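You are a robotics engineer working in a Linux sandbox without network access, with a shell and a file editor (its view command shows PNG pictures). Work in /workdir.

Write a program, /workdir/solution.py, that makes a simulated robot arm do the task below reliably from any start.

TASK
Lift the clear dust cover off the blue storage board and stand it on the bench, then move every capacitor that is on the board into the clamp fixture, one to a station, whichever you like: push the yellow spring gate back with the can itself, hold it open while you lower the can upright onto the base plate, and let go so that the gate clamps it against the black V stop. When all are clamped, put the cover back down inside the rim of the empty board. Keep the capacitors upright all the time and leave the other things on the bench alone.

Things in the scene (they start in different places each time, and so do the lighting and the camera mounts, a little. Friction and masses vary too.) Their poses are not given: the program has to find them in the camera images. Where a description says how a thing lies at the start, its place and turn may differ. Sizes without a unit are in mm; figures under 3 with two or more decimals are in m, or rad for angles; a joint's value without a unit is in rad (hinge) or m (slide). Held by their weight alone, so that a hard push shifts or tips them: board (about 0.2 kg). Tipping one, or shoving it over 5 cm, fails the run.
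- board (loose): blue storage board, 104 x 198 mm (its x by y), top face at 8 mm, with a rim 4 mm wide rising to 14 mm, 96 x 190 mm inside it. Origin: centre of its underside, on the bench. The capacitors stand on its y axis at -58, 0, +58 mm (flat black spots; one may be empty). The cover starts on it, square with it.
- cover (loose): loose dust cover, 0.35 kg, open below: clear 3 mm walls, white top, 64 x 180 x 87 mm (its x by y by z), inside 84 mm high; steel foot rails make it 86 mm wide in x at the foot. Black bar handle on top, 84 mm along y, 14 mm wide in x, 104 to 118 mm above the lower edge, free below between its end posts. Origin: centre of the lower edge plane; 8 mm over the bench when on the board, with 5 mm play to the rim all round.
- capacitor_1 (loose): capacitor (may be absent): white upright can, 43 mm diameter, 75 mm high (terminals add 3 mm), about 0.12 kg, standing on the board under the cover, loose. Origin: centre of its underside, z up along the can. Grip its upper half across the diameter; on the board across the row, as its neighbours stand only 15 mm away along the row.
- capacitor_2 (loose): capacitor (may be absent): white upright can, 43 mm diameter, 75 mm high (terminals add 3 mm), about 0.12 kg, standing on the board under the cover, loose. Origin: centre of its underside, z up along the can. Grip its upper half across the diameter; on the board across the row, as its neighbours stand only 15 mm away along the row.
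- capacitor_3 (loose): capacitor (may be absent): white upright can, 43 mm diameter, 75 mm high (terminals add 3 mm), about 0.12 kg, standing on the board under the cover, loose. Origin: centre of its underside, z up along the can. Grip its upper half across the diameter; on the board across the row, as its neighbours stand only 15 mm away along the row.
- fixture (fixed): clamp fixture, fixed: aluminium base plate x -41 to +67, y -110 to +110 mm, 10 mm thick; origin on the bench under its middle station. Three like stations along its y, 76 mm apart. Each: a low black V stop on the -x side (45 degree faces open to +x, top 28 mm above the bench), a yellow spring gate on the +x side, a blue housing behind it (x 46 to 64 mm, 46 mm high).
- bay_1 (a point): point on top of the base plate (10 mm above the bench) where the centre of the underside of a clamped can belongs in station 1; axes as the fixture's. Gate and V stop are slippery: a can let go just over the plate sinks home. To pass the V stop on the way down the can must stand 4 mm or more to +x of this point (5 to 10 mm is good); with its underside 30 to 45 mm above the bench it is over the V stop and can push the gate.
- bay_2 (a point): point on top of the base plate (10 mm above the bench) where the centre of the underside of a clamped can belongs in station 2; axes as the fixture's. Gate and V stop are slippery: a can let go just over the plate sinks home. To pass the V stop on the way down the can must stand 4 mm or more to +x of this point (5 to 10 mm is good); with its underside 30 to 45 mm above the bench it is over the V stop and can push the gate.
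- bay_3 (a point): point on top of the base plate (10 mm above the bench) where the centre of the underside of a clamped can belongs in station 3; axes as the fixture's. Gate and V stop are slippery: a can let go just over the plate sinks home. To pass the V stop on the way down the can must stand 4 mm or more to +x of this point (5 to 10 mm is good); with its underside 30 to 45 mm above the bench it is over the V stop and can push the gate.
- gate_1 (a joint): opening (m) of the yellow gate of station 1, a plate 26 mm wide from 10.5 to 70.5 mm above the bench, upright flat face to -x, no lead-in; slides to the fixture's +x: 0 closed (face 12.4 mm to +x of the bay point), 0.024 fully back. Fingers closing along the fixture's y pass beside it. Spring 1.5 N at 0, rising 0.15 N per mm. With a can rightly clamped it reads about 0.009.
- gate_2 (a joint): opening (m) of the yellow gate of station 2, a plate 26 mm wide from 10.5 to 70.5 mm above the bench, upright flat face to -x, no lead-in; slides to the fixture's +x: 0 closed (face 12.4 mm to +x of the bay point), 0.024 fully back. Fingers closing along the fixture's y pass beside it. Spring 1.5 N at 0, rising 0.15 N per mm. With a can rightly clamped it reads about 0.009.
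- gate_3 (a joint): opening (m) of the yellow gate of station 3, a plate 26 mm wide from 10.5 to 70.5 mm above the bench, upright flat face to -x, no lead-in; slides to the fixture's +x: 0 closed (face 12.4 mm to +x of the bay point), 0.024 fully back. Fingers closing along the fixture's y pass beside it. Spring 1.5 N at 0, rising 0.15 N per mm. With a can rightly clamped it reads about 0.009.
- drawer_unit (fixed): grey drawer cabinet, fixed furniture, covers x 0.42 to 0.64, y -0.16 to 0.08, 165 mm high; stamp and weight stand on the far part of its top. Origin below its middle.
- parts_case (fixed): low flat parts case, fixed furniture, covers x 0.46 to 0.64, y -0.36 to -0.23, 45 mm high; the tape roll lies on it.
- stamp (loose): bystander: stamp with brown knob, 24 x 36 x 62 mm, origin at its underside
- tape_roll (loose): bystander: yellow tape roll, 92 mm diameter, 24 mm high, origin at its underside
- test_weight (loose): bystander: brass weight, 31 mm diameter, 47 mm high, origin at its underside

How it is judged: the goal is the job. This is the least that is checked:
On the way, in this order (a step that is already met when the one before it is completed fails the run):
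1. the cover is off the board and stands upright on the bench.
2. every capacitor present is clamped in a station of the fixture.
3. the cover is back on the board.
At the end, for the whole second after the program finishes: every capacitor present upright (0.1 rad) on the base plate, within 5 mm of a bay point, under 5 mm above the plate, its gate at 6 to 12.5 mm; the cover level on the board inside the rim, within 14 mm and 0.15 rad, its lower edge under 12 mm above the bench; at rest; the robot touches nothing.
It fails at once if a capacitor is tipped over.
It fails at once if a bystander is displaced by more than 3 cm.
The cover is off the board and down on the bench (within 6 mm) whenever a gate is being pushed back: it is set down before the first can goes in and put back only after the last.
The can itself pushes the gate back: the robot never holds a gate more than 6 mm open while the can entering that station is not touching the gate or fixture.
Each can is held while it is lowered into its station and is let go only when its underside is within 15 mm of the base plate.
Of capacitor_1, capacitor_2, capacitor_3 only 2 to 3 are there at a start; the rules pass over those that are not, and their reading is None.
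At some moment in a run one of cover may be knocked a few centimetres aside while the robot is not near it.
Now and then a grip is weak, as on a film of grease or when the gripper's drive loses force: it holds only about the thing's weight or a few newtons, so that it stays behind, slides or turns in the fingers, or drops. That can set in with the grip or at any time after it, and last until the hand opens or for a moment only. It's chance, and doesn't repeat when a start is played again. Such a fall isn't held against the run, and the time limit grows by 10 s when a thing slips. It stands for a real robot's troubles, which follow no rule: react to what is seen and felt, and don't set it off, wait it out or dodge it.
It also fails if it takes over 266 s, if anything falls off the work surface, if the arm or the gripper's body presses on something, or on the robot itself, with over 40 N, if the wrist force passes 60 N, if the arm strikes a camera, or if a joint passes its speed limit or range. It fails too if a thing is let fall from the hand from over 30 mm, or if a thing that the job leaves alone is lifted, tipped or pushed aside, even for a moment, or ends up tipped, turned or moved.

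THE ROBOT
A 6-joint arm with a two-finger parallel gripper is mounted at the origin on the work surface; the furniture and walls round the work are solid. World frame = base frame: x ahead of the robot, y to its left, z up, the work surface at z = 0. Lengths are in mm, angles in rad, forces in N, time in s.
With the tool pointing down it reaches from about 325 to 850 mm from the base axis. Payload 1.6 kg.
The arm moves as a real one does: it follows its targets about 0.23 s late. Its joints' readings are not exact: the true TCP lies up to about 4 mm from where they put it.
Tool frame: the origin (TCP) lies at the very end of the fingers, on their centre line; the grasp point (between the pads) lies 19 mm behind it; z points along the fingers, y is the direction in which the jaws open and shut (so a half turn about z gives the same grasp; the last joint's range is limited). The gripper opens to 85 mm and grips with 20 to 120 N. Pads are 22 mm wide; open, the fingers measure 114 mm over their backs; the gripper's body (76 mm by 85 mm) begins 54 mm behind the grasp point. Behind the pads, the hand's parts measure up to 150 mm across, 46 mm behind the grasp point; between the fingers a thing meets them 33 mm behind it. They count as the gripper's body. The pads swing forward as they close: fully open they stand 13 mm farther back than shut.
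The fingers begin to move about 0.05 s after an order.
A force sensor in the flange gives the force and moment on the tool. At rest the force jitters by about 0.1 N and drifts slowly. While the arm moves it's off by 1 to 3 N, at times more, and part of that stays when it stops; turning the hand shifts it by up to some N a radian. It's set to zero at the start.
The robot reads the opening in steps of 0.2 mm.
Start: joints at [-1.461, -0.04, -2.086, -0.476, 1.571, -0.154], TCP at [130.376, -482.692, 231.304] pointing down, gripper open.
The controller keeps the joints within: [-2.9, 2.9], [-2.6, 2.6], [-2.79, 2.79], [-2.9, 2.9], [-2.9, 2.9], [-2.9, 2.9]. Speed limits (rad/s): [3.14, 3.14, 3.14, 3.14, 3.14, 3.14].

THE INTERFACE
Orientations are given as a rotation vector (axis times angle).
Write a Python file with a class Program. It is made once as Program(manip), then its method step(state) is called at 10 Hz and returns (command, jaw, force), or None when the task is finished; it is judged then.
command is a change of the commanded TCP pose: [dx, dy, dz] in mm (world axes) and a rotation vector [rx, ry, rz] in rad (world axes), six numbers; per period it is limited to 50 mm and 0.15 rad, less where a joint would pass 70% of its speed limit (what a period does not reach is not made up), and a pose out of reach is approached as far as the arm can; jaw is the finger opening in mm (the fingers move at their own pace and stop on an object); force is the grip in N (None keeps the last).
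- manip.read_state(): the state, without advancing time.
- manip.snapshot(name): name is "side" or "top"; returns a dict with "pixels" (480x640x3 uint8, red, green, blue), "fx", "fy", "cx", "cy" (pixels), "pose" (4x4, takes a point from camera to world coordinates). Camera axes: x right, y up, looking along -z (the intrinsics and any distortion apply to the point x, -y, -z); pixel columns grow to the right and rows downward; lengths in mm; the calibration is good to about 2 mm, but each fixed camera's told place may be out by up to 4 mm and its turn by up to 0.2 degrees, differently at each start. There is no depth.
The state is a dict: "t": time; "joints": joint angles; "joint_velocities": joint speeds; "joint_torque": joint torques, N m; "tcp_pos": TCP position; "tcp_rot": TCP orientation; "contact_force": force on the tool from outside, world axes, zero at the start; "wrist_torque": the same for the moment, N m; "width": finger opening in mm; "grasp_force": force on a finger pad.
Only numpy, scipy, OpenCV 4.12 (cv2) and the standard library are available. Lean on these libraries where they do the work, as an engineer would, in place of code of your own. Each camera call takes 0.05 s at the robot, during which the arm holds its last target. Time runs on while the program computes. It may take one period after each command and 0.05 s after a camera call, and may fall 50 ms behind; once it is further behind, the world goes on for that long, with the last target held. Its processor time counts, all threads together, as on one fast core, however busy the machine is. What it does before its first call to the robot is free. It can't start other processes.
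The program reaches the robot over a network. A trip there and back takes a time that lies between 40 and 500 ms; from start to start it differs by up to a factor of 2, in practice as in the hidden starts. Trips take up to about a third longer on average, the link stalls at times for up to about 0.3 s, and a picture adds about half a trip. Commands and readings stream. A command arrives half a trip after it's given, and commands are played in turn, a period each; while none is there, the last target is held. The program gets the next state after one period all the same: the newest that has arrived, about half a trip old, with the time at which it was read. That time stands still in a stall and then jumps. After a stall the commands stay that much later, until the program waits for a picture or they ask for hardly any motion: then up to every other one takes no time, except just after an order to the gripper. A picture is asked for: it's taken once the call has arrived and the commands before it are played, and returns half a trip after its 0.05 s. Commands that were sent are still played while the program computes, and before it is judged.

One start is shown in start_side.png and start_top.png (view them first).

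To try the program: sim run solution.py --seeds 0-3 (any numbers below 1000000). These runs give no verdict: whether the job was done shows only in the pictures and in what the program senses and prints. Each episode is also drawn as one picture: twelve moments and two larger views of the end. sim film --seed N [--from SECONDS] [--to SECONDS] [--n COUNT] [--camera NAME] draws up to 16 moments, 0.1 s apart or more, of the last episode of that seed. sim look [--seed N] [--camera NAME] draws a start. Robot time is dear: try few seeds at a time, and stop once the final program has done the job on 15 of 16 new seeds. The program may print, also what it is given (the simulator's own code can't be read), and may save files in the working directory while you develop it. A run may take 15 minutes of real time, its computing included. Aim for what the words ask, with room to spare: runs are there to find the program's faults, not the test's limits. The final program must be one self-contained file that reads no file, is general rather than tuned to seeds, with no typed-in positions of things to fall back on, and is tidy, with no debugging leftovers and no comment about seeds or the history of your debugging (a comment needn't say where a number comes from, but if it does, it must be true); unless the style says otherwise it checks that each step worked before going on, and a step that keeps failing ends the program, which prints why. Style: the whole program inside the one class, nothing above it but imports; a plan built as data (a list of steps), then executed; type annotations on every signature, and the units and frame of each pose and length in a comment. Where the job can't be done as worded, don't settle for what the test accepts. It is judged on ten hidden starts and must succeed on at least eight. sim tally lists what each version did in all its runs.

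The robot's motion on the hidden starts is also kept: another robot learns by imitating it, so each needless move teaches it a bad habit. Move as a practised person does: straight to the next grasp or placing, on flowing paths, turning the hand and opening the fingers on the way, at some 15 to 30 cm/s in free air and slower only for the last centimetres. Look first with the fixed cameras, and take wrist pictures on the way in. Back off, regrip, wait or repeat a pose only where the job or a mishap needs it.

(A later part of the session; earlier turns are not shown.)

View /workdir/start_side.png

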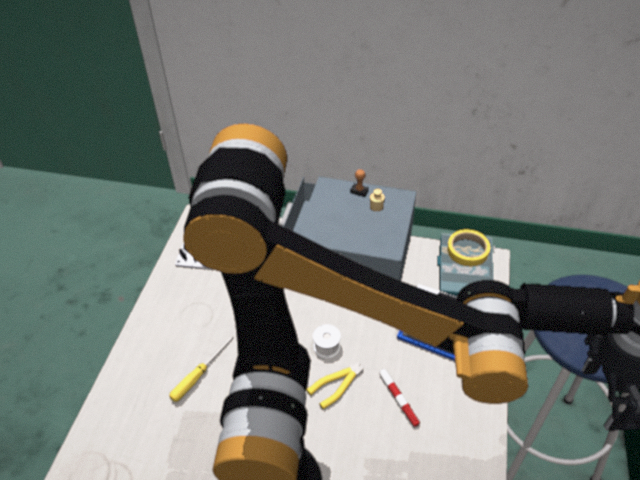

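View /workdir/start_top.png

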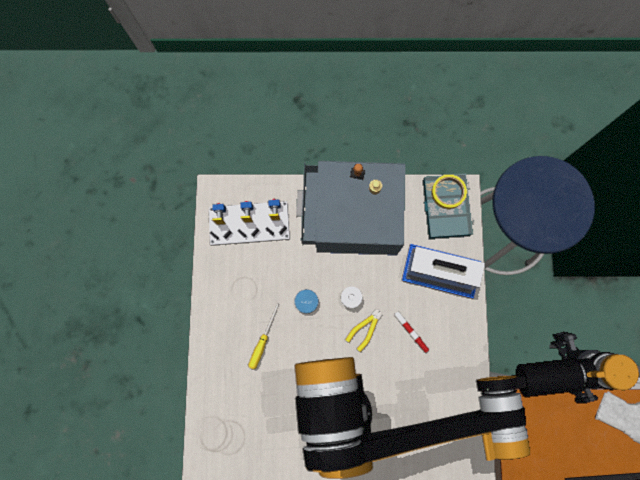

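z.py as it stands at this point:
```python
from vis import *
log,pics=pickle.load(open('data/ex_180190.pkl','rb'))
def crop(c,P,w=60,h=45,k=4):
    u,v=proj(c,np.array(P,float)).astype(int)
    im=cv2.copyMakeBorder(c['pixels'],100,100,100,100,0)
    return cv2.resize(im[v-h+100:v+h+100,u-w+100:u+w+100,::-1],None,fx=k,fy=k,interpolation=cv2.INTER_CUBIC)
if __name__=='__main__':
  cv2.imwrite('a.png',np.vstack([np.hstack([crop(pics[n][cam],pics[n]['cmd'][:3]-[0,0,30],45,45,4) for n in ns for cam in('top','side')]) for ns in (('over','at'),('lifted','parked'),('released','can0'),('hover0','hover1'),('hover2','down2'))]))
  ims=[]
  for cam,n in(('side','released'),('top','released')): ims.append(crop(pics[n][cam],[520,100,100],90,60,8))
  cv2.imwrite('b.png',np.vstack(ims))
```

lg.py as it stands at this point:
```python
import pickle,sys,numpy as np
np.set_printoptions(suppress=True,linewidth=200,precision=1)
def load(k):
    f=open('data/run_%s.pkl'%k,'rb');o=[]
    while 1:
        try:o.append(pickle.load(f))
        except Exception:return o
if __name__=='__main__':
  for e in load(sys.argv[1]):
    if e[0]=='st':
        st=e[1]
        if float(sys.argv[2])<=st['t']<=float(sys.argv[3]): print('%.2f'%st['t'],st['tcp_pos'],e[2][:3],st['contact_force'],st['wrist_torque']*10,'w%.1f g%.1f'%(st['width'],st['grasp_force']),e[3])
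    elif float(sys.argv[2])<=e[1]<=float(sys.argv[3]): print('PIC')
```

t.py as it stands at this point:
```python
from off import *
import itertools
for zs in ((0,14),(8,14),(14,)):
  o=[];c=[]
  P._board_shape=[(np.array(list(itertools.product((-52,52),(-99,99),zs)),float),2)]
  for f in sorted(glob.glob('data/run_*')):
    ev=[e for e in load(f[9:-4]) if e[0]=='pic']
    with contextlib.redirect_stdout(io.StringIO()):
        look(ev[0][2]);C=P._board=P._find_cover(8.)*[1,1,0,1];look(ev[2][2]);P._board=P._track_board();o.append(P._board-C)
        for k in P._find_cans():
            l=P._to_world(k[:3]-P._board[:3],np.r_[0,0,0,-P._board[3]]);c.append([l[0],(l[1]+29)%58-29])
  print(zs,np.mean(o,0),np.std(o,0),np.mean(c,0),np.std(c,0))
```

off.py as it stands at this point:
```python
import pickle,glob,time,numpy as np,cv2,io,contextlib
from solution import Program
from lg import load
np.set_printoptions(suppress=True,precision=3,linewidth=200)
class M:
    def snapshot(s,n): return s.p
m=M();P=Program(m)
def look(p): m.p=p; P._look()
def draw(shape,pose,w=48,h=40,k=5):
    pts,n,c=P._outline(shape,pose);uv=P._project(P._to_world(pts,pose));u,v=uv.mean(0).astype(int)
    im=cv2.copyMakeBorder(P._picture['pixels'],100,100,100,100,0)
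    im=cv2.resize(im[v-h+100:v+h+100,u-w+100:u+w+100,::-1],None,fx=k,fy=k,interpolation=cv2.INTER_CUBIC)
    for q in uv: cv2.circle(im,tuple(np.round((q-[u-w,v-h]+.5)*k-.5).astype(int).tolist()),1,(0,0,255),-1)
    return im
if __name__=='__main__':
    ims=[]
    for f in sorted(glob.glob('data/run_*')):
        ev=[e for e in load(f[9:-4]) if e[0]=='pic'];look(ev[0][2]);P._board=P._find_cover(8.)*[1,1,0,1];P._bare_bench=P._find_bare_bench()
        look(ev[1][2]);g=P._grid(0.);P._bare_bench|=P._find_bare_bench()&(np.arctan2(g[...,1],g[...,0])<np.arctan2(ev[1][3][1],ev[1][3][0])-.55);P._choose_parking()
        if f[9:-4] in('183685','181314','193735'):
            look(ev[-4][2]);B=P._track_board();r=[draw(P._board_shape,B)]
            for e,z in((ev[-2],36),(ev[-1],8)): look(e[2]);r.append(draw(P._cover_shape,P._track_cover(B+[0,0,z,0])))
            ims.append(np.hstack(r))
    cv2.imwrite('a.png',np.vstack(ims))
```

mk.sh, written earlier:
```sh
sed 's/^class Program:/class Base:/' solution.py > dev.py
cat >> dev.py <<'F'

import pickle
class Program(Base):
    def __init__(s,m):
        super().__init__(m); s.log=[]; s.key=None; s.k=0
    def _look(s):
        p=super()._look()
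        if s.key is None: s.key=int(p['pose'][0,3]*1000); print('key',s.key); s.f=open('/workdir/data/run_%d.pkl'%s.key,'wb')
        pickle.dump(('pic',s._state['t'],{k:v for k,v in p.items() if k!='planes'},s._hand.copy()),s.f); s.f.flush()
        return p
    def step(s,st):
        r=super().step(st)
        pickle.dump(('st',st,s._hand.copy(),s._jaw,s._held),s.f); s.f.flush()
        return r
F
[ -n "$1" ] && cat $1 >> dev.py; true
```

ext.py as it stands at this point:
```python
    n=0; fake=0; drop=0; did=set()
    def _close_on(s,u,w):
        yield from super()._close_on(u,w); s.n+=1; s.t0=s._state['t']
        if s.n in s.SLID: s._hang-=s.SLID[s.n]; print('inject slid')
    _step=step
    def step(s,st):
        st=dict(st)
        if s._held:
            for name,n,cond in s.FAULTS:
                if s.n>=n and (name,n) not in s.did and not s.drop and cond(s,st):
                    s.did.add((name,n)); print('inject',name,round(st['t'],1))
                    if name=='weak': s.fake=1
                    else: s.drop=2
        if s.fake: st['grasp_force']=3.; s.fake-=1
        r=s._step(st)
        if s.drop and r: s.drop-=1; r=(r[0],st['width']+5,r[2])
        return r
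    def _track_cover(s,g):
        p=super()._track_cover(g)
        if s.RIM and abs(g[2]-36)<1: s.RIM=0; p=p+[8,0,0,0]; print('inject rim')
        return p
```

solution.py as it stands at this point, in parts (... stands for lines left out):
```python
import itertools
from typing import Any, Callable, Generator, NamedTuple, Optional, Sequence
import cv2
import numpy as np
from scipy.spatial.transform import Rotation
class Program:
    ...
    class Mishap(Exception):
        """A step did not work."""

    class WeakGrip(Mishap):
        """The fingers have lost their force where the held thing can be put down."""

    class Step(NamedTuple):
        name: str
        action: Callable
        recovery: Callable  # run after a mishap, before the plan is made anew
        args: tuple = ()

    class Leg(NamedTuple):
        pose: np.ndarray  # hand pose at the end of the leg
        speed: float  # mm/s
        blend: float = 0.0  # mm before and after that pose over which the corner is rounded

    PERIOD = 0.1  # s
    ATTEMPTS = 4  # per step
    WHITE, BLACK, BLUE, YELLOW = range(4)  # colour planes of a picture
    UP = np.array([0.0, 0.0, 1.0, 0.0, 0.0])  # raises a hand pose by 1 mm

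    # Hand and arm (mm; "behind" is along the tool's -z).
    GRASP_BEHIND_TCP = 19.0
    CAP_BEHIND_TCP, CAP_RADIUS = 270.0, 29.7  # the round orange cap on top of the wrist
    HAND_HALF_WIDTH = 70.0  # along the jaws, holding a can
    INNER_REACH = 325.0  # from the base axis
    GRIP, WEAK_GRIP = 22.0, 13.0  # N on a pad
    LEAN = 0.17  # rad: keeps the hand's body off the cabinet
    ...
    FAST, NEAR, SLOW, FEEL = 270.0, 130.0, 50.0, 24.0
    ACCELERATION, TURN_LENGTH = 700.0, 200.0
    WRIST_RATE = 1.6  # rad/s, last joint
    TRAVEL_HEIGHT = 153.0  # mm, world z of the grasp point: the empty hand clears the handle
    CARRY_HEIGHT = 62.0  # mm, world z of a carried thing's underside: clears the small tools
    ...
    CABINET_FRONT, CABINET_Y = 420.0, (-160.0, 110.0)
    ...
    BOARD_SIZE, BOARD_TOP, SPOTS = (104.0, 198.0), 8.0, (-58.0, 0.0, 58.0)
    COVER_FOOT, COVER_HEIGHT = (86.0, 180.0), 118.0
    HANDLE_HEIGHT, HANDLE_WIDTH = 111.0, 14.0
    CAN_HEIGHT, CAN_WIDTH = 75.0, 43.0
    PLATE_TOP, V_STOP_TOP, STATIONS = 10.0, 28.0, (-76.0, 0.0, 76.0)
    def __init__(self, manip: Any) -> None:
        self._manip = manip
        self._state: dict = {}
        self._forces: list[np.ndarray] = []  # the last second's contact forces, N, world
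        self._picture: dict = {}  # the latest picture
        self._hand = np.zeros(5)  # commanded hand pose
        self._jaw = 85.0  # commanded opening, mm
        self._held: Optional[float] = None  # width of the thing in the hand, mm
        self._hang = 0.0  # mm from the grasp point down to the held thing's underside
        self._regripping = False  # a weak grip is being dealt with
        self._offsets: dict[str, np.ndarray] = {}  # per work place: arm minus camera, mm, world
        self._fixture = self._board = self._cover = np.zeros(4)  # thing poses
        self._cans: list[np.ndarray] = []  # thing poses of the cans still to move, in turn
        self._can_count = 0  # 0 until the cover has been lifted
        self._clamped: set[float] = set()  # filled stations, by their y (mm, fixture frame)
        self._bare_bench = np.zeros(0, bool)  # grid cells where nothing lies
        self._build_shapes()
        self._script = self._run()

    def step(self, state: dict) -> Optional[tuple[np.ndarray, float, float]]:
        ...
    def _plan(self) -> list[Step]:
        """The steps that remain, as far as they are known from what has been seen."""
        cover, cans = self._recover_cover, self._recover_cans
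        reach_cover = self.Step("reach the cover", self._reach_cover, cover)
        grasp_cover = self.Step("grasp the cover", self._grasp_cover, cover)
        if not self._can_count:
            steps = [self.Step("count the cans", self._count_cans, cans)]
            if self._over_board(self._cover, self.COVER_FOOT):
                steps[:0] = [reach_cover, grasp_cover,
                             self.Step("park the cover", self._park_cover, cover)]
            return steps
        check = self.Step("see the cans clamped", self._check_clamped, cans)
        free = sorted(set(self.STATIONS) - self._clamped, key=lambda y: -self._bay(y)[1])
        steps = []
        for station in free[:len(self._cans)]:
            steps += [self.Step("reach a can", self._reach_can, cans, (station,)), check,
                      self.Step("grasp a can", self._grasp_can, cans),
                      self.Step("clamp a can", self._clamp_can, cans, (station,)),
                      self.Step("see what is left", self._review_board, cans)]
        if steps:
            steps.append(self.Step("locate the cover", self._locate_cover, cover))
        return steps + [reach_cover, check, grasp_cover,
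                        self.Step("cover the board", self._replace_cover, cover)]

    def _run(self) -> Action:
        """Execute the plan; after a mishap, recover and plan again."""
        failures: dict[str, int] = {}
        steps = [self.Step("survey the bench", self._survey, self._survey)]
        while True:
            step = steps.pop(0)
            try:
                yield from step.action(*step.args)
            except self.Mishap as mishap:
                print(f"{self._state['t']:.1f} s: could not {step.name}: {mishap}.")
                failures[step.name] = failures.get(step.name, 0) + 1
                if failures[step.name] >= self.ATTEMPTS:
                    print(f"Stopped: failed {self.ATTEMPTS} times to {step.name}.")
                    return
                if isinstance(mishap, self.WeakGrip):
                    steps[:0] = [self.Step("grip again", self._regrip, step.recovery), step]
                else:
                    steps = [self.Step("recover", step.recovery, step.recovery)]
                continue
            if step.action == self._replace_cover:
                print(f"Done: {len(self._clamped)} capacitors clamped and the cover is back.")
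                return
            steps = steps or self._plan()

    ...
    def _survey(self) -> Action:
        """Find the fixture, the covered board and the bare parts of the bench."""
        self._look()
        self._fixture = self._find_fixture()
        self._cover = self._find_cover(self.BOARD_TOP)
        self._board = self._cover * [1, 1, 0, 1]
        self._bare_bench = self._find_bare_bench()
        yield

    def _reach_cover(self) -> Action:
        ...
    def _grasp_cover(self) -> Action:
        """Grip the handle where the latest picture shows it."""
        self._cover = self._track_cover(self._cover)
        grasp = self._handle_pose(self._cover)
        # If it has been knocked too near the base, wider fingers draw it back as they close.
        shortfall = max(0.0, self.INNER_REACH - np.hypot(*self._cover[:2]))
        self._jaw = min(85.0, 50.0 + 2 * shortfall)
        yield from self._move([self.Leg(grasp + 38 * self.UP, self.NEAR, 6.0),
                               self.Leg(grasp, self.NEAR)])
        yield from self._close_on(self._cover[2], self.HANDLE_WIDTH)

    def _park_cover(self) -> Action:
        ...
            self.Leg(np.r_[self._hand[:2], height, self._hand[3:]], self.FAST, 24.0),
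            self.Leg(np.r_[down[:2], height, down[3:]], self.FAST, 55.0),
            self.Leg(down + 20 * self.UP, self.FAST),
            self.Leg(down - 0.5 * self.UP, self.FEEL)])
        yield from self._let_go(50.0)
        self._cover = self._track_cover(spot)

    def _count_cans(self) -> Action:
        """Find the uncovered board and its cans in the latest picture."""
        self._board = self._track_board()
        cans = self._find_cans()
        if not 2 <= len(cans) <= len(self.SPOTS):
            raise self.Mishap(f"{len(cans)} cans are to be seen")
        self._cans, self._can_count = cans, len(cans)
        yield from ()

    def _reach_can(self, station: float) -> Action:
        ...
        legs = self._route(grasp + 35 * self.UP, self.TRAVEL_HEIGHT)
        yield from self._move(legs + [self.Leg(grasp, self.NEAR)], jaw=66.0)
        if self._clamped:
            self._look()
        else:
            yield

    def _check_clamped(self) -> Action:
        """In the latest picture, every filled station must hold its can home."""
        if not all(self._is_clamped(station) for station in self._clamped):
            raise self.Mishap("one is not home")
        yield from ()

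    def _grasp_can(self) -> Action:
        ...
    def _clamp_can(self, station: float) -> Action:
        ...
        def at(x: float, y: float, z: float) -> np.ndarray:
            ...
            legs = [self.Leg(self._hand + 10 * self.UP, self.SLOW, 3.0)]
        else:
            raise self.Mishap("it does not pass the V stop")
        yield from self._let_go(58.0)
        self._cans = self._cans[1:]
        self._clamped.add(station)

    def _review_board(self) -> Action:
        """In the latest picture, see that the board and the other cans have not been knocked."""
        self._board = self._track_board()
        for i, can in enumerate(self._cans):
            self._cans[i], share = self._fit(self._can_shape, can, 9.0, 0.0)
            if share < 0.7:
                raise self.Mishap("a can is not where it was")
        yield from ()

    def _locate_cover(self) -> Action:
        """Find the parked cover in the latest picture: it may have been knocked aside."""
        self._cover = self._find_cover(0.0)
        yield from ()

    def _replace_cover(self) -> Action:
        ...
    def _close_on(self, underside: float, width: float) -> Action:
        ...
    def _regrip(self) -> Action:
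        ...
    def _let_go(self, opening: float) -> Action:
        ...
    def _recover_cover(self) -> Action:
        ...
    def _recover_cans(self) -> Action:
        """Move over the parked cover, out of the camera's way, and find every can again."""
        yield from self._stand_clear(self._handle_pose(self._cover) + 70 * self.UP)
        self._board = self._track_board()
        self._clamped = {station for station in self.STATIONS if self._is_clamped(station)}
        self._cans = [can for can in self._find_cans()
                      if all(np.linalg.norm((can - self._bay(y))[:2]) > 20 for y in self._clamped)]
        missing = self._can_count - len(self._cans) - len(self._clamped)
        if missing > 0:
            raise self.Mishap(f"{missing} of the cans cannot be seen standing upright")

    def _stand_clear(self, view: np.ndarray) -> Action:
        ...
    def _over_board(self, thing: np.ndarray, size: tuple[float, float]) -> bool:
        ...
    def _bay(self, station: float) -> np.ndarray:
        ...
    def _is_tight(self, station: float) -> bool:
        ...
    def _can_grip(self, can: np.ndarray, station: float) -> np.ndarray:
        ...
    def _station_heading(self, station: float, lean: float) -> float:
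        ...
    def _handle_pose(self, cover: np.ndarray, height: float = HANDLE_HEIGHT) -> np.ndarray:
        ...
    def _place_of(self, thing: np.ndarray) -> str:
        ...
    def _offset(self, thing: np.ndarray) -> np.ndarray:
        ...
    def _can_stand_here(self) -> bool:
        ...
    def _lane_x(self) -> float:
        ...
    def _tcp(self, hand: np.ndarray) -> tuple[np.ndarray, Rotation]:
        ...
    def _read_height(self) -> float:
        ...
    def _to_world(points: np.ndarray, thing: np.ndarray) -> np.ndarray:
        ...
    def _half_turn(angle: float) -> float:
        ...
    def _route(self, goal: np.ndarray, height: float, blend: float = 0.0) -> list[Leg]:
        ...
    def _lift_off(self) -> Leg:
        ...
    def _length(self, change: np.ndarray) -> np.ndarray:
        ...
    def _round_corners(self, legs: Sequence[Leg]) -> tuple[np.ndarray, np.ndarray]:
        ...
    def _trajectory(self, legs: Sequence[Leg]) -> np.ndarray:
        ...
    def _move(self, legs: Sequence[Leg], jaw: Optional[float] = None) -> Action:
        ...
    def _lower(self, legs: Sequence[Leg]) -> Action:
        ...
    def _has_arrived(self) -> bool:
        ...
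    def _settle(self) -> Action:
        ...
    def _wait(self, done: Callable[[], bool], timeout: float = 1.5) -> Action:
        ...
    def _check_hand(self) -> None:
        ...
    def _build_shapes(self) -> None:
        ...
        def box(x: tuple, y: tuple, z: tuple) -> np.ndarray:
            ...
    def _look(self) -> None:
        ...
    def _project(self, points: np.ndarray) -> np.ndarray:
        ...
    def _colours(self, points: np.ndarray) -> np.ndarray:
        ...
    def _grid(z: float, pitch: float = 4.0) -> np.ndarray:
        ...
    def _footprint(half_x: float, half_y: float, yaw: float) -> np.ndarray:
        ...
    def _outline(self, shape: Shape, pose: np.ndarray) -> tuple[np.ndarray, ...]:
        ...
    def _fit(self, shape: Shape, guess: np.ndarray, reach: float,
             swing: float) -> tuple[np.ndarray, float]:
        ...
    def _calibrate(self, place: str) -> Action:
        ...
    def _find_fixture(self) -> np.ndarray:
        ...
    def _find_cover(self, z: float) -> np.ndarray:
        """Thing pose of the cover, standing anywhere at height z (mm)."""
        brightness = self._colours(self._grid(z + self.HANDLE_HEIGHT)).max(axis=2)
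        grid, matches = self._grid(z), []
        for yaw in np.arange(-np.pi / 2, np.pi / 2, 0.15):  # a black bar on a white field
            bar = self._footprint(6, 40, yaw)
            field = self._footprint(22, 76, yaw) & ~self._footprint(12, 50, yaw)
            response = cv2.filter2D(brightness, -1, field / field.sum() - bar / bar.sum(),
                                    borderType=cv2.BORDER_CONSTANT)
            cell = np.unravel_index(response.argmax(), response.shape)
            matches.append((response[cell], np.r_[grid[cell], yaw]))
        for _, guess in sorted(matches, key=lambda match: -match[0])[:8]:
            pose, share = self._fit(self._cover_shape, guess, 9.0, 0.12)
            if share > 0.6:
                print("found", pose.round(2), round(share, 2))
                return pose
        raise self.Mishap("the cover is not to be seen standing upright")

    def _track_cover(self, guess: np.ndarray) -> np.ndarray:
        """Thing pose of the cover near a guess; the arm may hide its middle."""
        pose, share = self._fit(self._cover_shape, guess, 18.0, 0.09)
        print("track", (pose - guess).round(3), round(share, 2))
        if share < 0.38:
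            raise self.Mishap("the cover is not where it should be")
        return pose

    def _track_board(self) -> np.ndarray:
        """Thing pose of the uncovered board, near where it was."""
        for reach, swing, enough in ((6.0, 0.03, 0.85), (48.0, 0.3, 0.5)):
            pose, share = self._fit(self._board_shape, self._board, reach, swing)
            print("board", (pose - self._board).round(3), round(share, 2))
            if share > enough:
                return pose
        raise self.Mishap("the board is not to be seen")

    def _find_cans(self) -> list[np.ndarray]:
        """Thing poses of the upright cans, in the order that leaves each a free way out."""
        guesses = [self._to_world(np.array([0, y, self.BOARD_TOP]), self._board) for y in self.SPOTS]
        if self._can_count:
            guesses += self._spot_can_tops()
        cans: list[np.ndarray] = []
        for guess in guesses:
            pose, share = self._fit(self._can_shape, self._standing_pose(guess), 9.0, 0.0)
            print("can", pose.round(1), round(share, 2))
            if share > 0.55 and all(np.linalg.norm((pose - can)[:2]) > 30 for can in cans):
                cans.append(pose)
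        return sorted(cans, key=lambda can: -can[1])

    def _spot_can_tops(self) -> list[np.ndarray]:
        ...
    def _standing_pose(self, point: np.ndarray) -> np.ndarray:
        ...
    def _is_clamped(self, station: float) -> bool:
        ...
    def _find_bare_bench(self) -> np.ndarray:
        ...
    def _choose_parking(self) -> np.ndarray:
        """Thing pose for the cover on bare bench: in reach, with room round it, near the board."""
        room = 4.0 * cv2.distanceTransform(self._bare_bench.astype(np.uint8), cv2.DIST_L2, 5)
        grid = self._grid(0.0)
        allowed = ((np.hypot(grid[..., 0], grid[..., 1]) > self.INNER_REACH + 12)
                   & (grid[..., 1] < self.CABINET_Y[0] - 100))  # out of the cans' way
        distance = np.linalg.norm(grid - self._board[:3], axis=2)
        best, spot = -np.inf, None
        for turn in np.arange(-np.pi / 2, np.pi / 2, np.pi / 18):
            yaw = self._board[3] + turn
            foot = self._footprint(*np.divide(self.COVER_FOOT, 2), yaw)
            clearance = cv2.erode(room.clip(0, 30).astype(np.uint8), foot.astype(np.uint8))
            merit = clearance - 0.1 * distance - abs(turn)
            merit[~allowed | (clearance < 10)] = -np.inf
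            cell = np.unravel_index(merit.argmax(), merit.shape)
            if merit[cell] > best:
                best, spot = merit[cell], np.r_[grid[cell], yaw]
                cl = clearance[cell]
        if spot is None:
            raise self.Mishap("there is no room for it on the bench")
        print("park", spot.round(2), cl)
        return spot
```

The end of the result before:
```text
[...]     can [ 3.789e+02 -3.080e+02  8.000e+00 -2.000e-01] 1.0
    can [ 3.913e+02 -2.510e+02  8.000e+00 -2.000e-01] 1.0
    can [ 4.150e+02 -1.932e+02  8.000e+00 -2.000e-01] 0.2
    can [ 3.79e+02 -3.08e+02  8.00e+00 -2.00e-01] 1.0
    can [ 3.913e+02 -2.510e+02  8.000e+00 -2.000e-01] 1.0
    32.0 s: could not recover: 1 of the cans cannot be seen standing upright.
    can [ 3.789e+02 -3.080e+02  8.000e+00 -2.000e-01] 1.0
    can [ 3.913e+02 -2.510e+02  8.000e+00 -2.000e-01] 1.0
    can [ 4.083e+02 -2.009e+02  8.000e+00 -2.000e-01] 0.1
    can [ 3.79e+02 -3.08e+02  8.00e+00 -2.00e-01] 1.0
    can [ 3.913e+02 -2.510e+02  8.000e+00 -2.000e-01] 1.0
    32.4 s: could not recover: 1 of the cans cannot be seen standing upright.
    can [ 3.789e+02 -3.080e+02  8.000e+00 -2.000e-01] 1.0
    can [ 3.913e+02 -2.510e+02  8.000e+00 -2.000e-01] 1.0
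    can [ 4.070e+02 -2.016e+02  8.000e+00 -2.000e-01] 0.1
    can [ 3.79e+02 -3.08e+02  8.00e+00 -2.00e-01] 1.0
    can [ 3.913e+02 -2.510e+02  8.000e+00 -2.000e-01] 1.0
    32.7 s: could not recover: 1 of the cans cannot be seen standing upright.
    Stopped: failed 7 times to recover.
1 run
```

```bash
cd /workdir; cat > t.py <<'E'
from z import *
from lg import load
cv2.imwrite('a.png',np.hstack([crop([e for e in load(k) if e[0]=='pic'][-1][2],[380,0,0],120,90,3) for k in (177610,)]))
E
python3 t.py; sh mk.sh; sim run dev.py --seeds 20-27 | grep -v "drawn\|  bay \|board \[\|can \[\|printed\|cap \|found\|park \[\|miss \["
```

View /workdir/a.png

```text
seed 20: ran (39.54 s)
  peaks (forces smoothed over 0.04 s; joint_speed as a share of its limit): {'wrist_N': 14.98, 'joint_speed': 0.31}
    key 211251
    track [-0.4   0.    0.   -0.01] 0.59
    track [-1.6   -0.6    0.     0.003] 0.57
    clamp None 59.93927842485425
    clamp None 59.74195120416917
    track [0. 0. 0. 0.] 0.59
    track [-2.    2.3   0.    0.01] 0.45
    track [ 0.7   -0.6    0.    -0.016] 0.56
    Done: 2 capacitors clamped and the cover is back.
seed 21: ran (49.88 s)
  peaks (forces smoothed over 0.04 s; joint_speed as a share of its limit): {'wrist_N': 15.42, 'joint_speed': 0.34}
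    key 203918
    track [-0.3   -0.3    0.     0.007] 0.64
    track [-0.7  0.7  0.   0. ] 0.6
    clamp None 59.81617112488411
    clamp None 59.48463080352904
    clamp None 75.26003194677071
    track [ 0.  -0.3  0.   0. ] 0.62
    track [0.3 3.  0.  0. ] 0.58
    track [-0.3    0.     0.     0.004] 0.63
    Done: 3 capacitors clamped and the cover is back.
seed 22: ran (39.86 s, 0.05 s of it while the program computed)
  peaks (forces smoothed over 0.04 s; joint_speed as a share of its limit): {'wrist_N': 16.0, 'joint_speed': 0.31}
    key 208587
    track [-0.3    0.     0.    -0.003] 0.59
    track [-0.3    0.     0.     0.004] 0.61
    clamp None 59.85298947999232
    21.6 s: could not clamp a can: the grip has gone weak.
    clamp None 60.84939374113688
    track [-0.4  0.   0.   0. ] 0.61
    track [-0.6    1.     0.    -0.006] 0.58
    track [-0.3    0.7    0.    -0.006] 0.58
    Done: 2 capacitors clamped and the cover is back.
seed 23: ran (50.16 s, 0.06 s of it while the program computed)
  peaks (forces smoothed over 0.04 s; joint_speed as a share of its limit): {'wrist_N': 13.96, 'joint_speed': 0.38}
    key 188457
    track [0. 0. 0. 0.] 0.65
    track [ 0.7    0.3    0.    -0.007] 0.59
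    clamp None 59.8329826601267
    clamp None 59.565861483738416
    clamp None 75.49194247965198
    track [-0.3   0.    0.    0.01] 0.6
    track [ 1.0e+00  1.7e+00  0.0e+00 -1.0e-03] 0.62
    track [ 0.3 -0.7  0.   0. ] 0.64
    Done: 3 capacitors clamped and the cover is back.
seed 24: ran (41.03 s)
  peaks (forces smoothed over 0.04 s; joint_speed as a share of its limit): {'wrist_N': 15.25, 'joint_speed': 0.31}
    key 204327
    track [-0.3    0.     0.    -0.006] 0.57
    track [0.7   0.    0.    0.007] 0.4
    clamp None 59.87416900605983
    clamp None 58.727520176709504
    track [ 0.     0.6    0.    -0.003] 0.45
    track [-0.7    2.     0.     0.004] 0.52
    track [ 0.3  -0.7   0.    0.01] 0.63
    Done: 2 capacitors clamped and the cover is back.
seed 25: ran (50.07 s)
  peaks (forces smoothed over 0.04 s; joint_speed as a share of its limit): {'wrist_N': 16.39, 'joint_speed': 0.32}
    key 187282
    track [0. 0. 0. 0.] 0.61
    track [ 0.    -0.7    0.    -0.003] 0.54
    clamp None 59.90604662845959
    clamp None 59.81562503253146
    clamp None 75.6650761019319
    track [0.3 0.  0.  0. ] 0.49
    track [-1.6    1.7    0.    -0.009] 0.54
    track [1.   0.   0.   0.02] 0.6
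    Done: 3 capacitors clamped and the cover is back.
seed 26: ran (52.96 s, 0.08 s of it while the program computed)
  peaks (forces smoothed over 0.04 s; joint_speed as a share of its limit): {'wrist_N': 15.76, 'joint_speed': 0.31}
    key 185622
    track [-0.3 -0.6  0.   0. ] 0.62
    track [ 0.3    0.7    0.    -0.004] 0.54
    clamp None 59.768512677107594
    clamp None 59.17978710608443
    clamp None 59.104698415714154
    track [-0.7   -0.4    0.     0.004] 0.5
    track [-0.7    2.     0.    -0.007] 0.56
    track [0.    0.    0.    0.003] 0.58
    Done: 3 capacitors clamped and the cover is back.
seed 27: ran (40.12 s)
  peaks (forces smoothed over 0.04 s; joint_speed as a share of its limit): {'wrist_N': 16.83, 'joint_speed': 0.33}
    key 192441
    track [-0.3    0.     0.     0.003] 0.59
    track [ 1.3 -1.7  0.   0. ] 0.58
    clamp None 59.91281509285426
    clamp None 59.738423489349
    track [ 0.     0.6    0.    -0.006] 0.61
    track [-1.3    0.3    0.     0.003] 0.57
    track [0.3   0.    0.    0.007] 0.58
    Done: 2 capacitors clamped and the cover is back.
8 run
```

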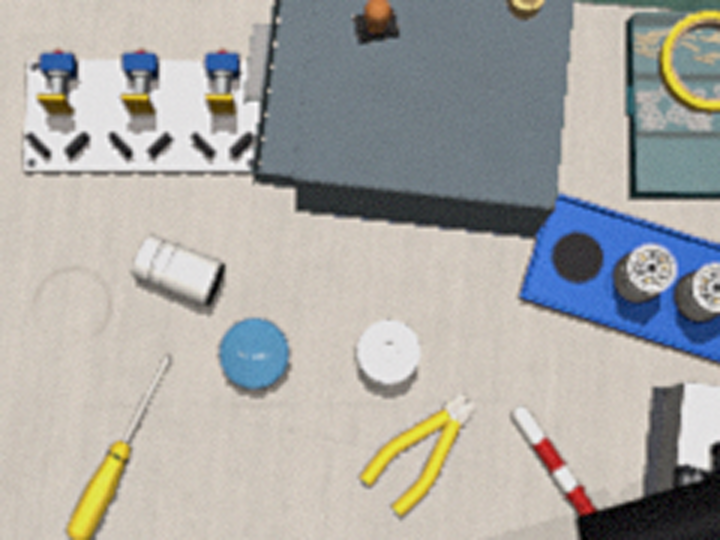

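```bash
cd /workdir; cat > t.py <<'E'
from off import *
rng=np.random.default_rng(0)
for f in sorted(glob.glob('data/run_*')):
    L=load(f[9:-4]);ev=[e for e in L if e[0]=='pic']
    if len(ev)<9 or f[9:-4]=='177610': continue
    with contextlib.redirect_stdout(io.StringIO()):
        look(ev[0][2]);P._fixture=P._find_fixture();C=P._find_cover(8.);s0=P._fit(P._cover_shape,C,0,0)[1]
        look(ev[-4][2]);C=P._find_cover(0.);s1=P._fit(P._cover_shape,C,0,0)[1]
        look(ev[-3][2]);s2=P._fit(P._cover_shape,C,18,.09)[1];w=[]
        for i in range(25):
            a=rng.uniform(0,6.3);d=rng.uniform(25,75);g=C+[d*np.cos(a),d*np.sin(a),0,rng.uniform(-.25,.25)*(i%2)]
            p,s=P._fit(P._cover_shape,g,18,.09)
            if np.linalg.norm(p-C)>5: w.append((round(s,2),round(np.abs(p-g).max()),round(np.linalg.norm(p-C))))
        b=[P._fit(P._can_shape,P._bay(y),6,0) for y in P.STATIONS]
    st=[e for e in L if e[0]=='st' and e[4] and e[1]['tcp_pos'][0]>440 and abs(abs(e[2][3])-1.57)<.01]
    ex=''
    if st: F=np.array([e[1]['contact_force'] for e in st]);ex='tight y%.0f dF %s %s'%(P._bay(-76)[1],(F-F[0]).min(0).round(1),(F-F[0]).max(0).round(1))
    print(f[9:-4],np.round([s0,s1,s2],2),sorted(w)[-2:],[(round(s,2),round(float(np.linalg.norm(p-P._bay(y))),1)) for (p,s),y in zip(b,P.STATIONS)],ex)
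E
python3 t.py
```

```text
181314 [1.   1.   0.54] [(0.39, 19, 25), (0.39, 21, 16)] [(0.23, 6.9), (0.78, 1.0), (0.97, 0.7)] 
183283 [1.   1.   0.62] [(0.42, 17, 42), (0.42, 18, 42)] [(0.4, 9.7), (0.93, 0.8), (0.93, 0.4)] 
183685 [0.98 0.77 0.45] [(0.29, 6, 39), (0.3, 15, 77)] [(0.7, 0.4), (0.78, 0.8), (0.95, 0.6)] 
Traceback (most recent call last):
  File "/workdir/t.py", line 8, in <module>
    look(ev[-4][2]);C=P._find_cover(0.);s1=P._fit(P._cover_shape,C,0,0)[1]
                      ~~~~~~~~~~~~~^^^^
  File "/workdir/solution.py", line 738, in _find_cover
    raise self.Mishap("the cover is not to be seen standing upright")
solution.Program.Mishap: the cover is not to be seen standing upright
```

```bash
cd /workdir; sed -i 's/look(ev\[-4\]\[2\])/k=max(i for i,e in enumerate(ev) if e[3][1]>100);look(ev[k][2])/; s/look(ev\[-3\]\[2\])/look(ev[k+1][2])/; s/if len(ev)<9 or/if len(ev)<9 or not any(e[3][1]>100 for e in ev) or/' t.py; python3 t.py
```

```text
181314 [1.   1.   0.54] [(0.39, 19, 25), (0.39, 21, 16)] [(0.23, 6.9), (0.78, 1.0), (0.97, 0.7)] 
183283 [1.   1.   0.62] [(0.42, 17, 42), (0.42, 18, 42)] [(0.4, 9.7), (0.93, 0.8), (0.93, 0.4)] 
183685 [0.98 0.77 0.45] [(0.29, 6, 39), (0.3, 15, 77)] [(0.7, 0.4), (0.78, 0.8), (0.95, 0.6)] 
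185622 [1.  1.  0.5] [(0.35, 20, 63), (0.36, 22, 28)] [(0.75, 0.8), (0.72, 1.1), (0.95, 1.0)] 
186918 [1.   0.99 0.57] [(0.41, 22, 7), (0.45, 22, 5)] [(0.28, 6.3), (0.78, 0.8), (0.88, 0.6)] 
187282 [0.99 1.   0.49] [(0.32, 9, 72), (0.32, 13, 25)] [(0.97, 1.8), (0.97, 0.4), (0.88, 0.3)] tight y160 dF [-4.6 -0.1 -1.8] [0.5 1.5 0.8]
188457 [1.   0.88 0.6 ] [(0.36, 8, 41), (0.36, 16, 41)] [(1.0, 0.9), (0.95, 0.5), (1.0, 0.7)] tight y163 dF [-4.7 -0.6 -0.5] [0.  1.2 1.9]
192441 [0.99 1.   0.61] [(0.4, 18, 31), (0.42, 22, 31)] [(0.33, 8.0), (0.85, 1.0), (0.93, 0.5)] 
193735 [1.   1.   0.56] [(0.44, 5, 28), (0.44, 19, 28)] [(0.23, 8.3), (0.78, 0.7), (0.95, 0.4)] 
203918 [1.   0.99 0.62] [(0.38, 16, 41), (0.43, 22, 8)] [(0.82, 0.8), (0.82, 0.3), (0.9, 0.3)] tight y160 dF [-4.6 -0.5 -0.6] [0.5 0.7 1.5]
204327 [1.   0.71 0.45] [(0.34, 11, 32), (0.34, 17, 33)] [(0.28, 11.4), (0.75, 0.3), (0.72, 0.4)] 
205062 [1.   1.   0.64] [(0.39, 8, 20), (0.39, 13, 20)] [(0.75, 1.0), (0.72, 0.8), (0.95, 0.6)] 
207484 [0.99 0.88 0.6 ] [(0.38, 22, 7), (0.38, 22, 9)] [(0.7, 0.6), (0.7, 1.0), (0.82, 0.3)] tight y138 dF [-4.2 -1.6 -0.6] [ 1.   0.2 17.6]
207527 [0.99 1.   0.62] [(0.39, 9, 51), (0.4, 16, 51)] [(0.17, 8.5), (0.75, 0.4), (0.9, 0.8)] 
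208587 [1.   1.   0.61] [(0.37, 6, 46), (0.39, 2, 26)] [(0.28, 11.8), (0.78, 0.8), (0.95, 1.0)] 
211251 [1.   0.99 0.59] [(0.41, 5, 39), (0.41, 14, 39)] [(0.25, 11.2), (1.0, 0.4), (0.97, 0.7)]
```

```bash
cd /workdir; python3 - <<'E'
import re
s=open('solution.py').read()
def R(a,b,n=1):
    global s
    assert s.count(a)>=1,a
    s=s.replace(a,b)
def between(a,b,new):
    global s
    i=s.index(a);j=s.index(b,i);s=s[:i]+new+s[j:]
s=re.sub(r'\n +print\("(clamp|miss|cap|found|track|board|can|bay|park)",.*','',s)
R("                cl = clearance[cell]\n","")
R("ATTEMPTS = 4  # per step","ATTEMPTS = 5  # failures of one step that end the program")
R("yield from step.action(*step.args)\n","yield from step.action(*step.args) or ()\n")
R("        action: Callable\n","        action: Callable  # returns an Action, or None if it only looks\n")
R("        yield from ()\n","")
R("        self._bare_bench = self._find_bare_bench()\n        yield\n","        self._bare_bench = self._find_bare_bench()\n")
for f in ("_survey","_count_cans","_check_clamped","_review_board","_locate_cover"): R("def %s(self) -> Action"%f,"def %s(self) -> None"%f)
R("        cans = self._find_cans()\n        if not 2","        cans = self._find_cans([])\n        if not 2")
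between("        for i, can in enumerate(self._cans):","    def _locate_cover",'''        cans = self._find_cans([can[:3] for can in self._cans])
        if len(cans) != len(self._cans):
            raise self.Mishap(f"{len(cans)} cans are to be seen instead of {len(self._cans)}")
        self._cans = cans

''')
R("see that the board and the other cans have not been knocked.","find the board and the cans left: a knock may move them.")
R("self._cans = [can for can in self._find_cans()\n","self._cans = [can for can in self._find_cans(self._spot_can_tops())\n")
between("    def _find_cans(","        cans: list[np.ndarray] = []",'''    def _find_cans(self, elsewhere: list[np.ndarray]) -> list[np.ndarray]:
        """Thing poses of the upright cans on the board's spots or near other world points (mm).

        They come in the order that leaves each a free way to the fixture.
        """
        spots = self._to_world(np.array([[0, y, self.BOARD_TOP] for y in self.SPOTS]), self._board)
''')
R("for guess in guesses:","for guess in [*spots, *elsewhere]:")
between("    def _track_cover(","    def _track_board",'''    def _track_cover(self, guess: np.ndarray, reach: float = 15.0) -> np.ndarray:
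        """Thing pose of the cover within `reach` mm of a guess; the arm may hide its middle."""
        pose, share = self._fit(self._cover_shape, guess, 9.0, 0.06)
        if share < 0.5 or np.linalg.norm(pose - guess) > 7:
            pose, share = self._fit(self._cover_shape, guess, reach, reach / 220)
        if share < 0.3:
            raise self.Mishap("the cover is not where it should be")
        return pose

''')
R("        self._cover = self._track_cover(self._cover)\n","        self._cover = self._track_cover(self._cover, 75.0)\n")
R('''guess, 9.0, 0.12)
            if share > 0.6:''','''guess, 9.0, 0.12)
            if share > 0.55:''')
open('solution.py','w').write(s)
E
cat > t.py <<'E'
from off import *
rng=np.random.default_rng(0);T=[]
for f in sorted(glob.glob('data/run_*')):
    ev=[e for e in load(f[9:-4]) if e[0]=='pic']
    if len(ev)<9 or not any(e[3][1]>100 for e in ev) or f[9:-4]=='177610': continue
    k=max(i for i,e in enumerate(ev) if e[3][1]>100);look(ev[k][2]);C=P._find_cover(0.);look(ev[k+1][2]);w=[]
    for i in range(8):
        a=rng.uniform(0,6.3);d=rng.uniform(20,75)*(i>0);g=C+[d*np.cos(a),d*np.sin(a),0,rng.uniform(-.25,.25)*(i%2)]
        t=time.process_time();w.append(np.linalg.norm(P._track_cover(g,75.)-C));T.append(time.process_time()-t)
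    print(f[9:-4],np.round(w,1))
print(max(T))
E
python3 t.py
cp ext.py e2.py; cat >> e2.py <<'E'
    RIM=0; SLID={}; ATTEMPTS=7
    FAULTS=[('weak',2,lambda s,st:s._held>20 and st['tcp_pos'][1]>-120),('drop',2,lambda s,st:s._held>20 and s._regripping and st['tcp_pos'][2]<55),
      ('drop',3,lambda s,st:s._held>20 and len(s._clamped)==1 and st['tcp_pos'][1]>150 and st['tcp_pos'][2]<84),
      ('weak',3,lambda s,st:s._held>20 and len(s._clamped)==2 and st['tcp_pos'][1]>-60),('drop',4,lambda s,st:s._held>20 and len(s._clamped)==2 and s._regripping and st['tcp_pos'][2]<65),
      ('drop',7,lambda s,st:s._held<20 and st['tcp_pos'][0]>230)]
E
sed -i 's/def _track_cover(s,g):/def _track_cover(s,g,*a):/; s/super()._track_cover(g)/super()._track_cover(g,*a)/' e2.py ext.py
sh mk.sh e2.py; sim run dev.py --seeds 9
```

```text
181314 [0.4 0.6 0.5 0.5 0.6 0.7 0.6 0.6]
183283 [0.3 0.4 0.3 0.2 0.3 0.3 0.2 0.4]
seed 9: ran (22.05 s)
  peaks (forces smoothed over 0.04 s; joint_speed as a share of its limit): {'wrist_N': 23.47, 'joint_speed': 0.45}
  printed:
    key 177610
    inject weak 12.2
    12.2 s: could not clamp a can: the grip has gone weak.
    15.7 s: could not grip again: the fingers closed to 0 mm.
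    18.6 s: could not recover: 1 of the cans cannot be seen standing upright.
    19.0 s: could not recover: 1 of the cans cannot be seen standing upright.
    19.3 s: could not recover: 1 of the cans cannot be seen standing upright.
    19.6 s: could not recover: 1 of the cans cannot be seen standing upright.
    19.9 s: could not recover: 1 of the cans cannot be seen standing upright.
    20.2 s: could not recover: 1 of the cans cannot be seen standing upright.
    20.5 s: could not recover: 1 of the cans cannot be seen standing upright.
    Stopped: failed 7 times to recover.
seed 9 drawn, picture: /workdir/pics/film_40_9.png
1 run
Traceback (most recent call last):
  File "/workdir/t.py", line 9, in <module>
    t=time.process_time();w.append(np.linalg.norm(P._track_cover(g,75.)-C));T.append(time.process_time()-t)
                                                  ~~~~~~~~~~~~~~^^^^^^^
  File "/workdir/solution.py", line 737, in _track_cover
    raise self.Mishap("the cover is not where it should be")
solution.Program.Mishap: the cover is not where it should be
```

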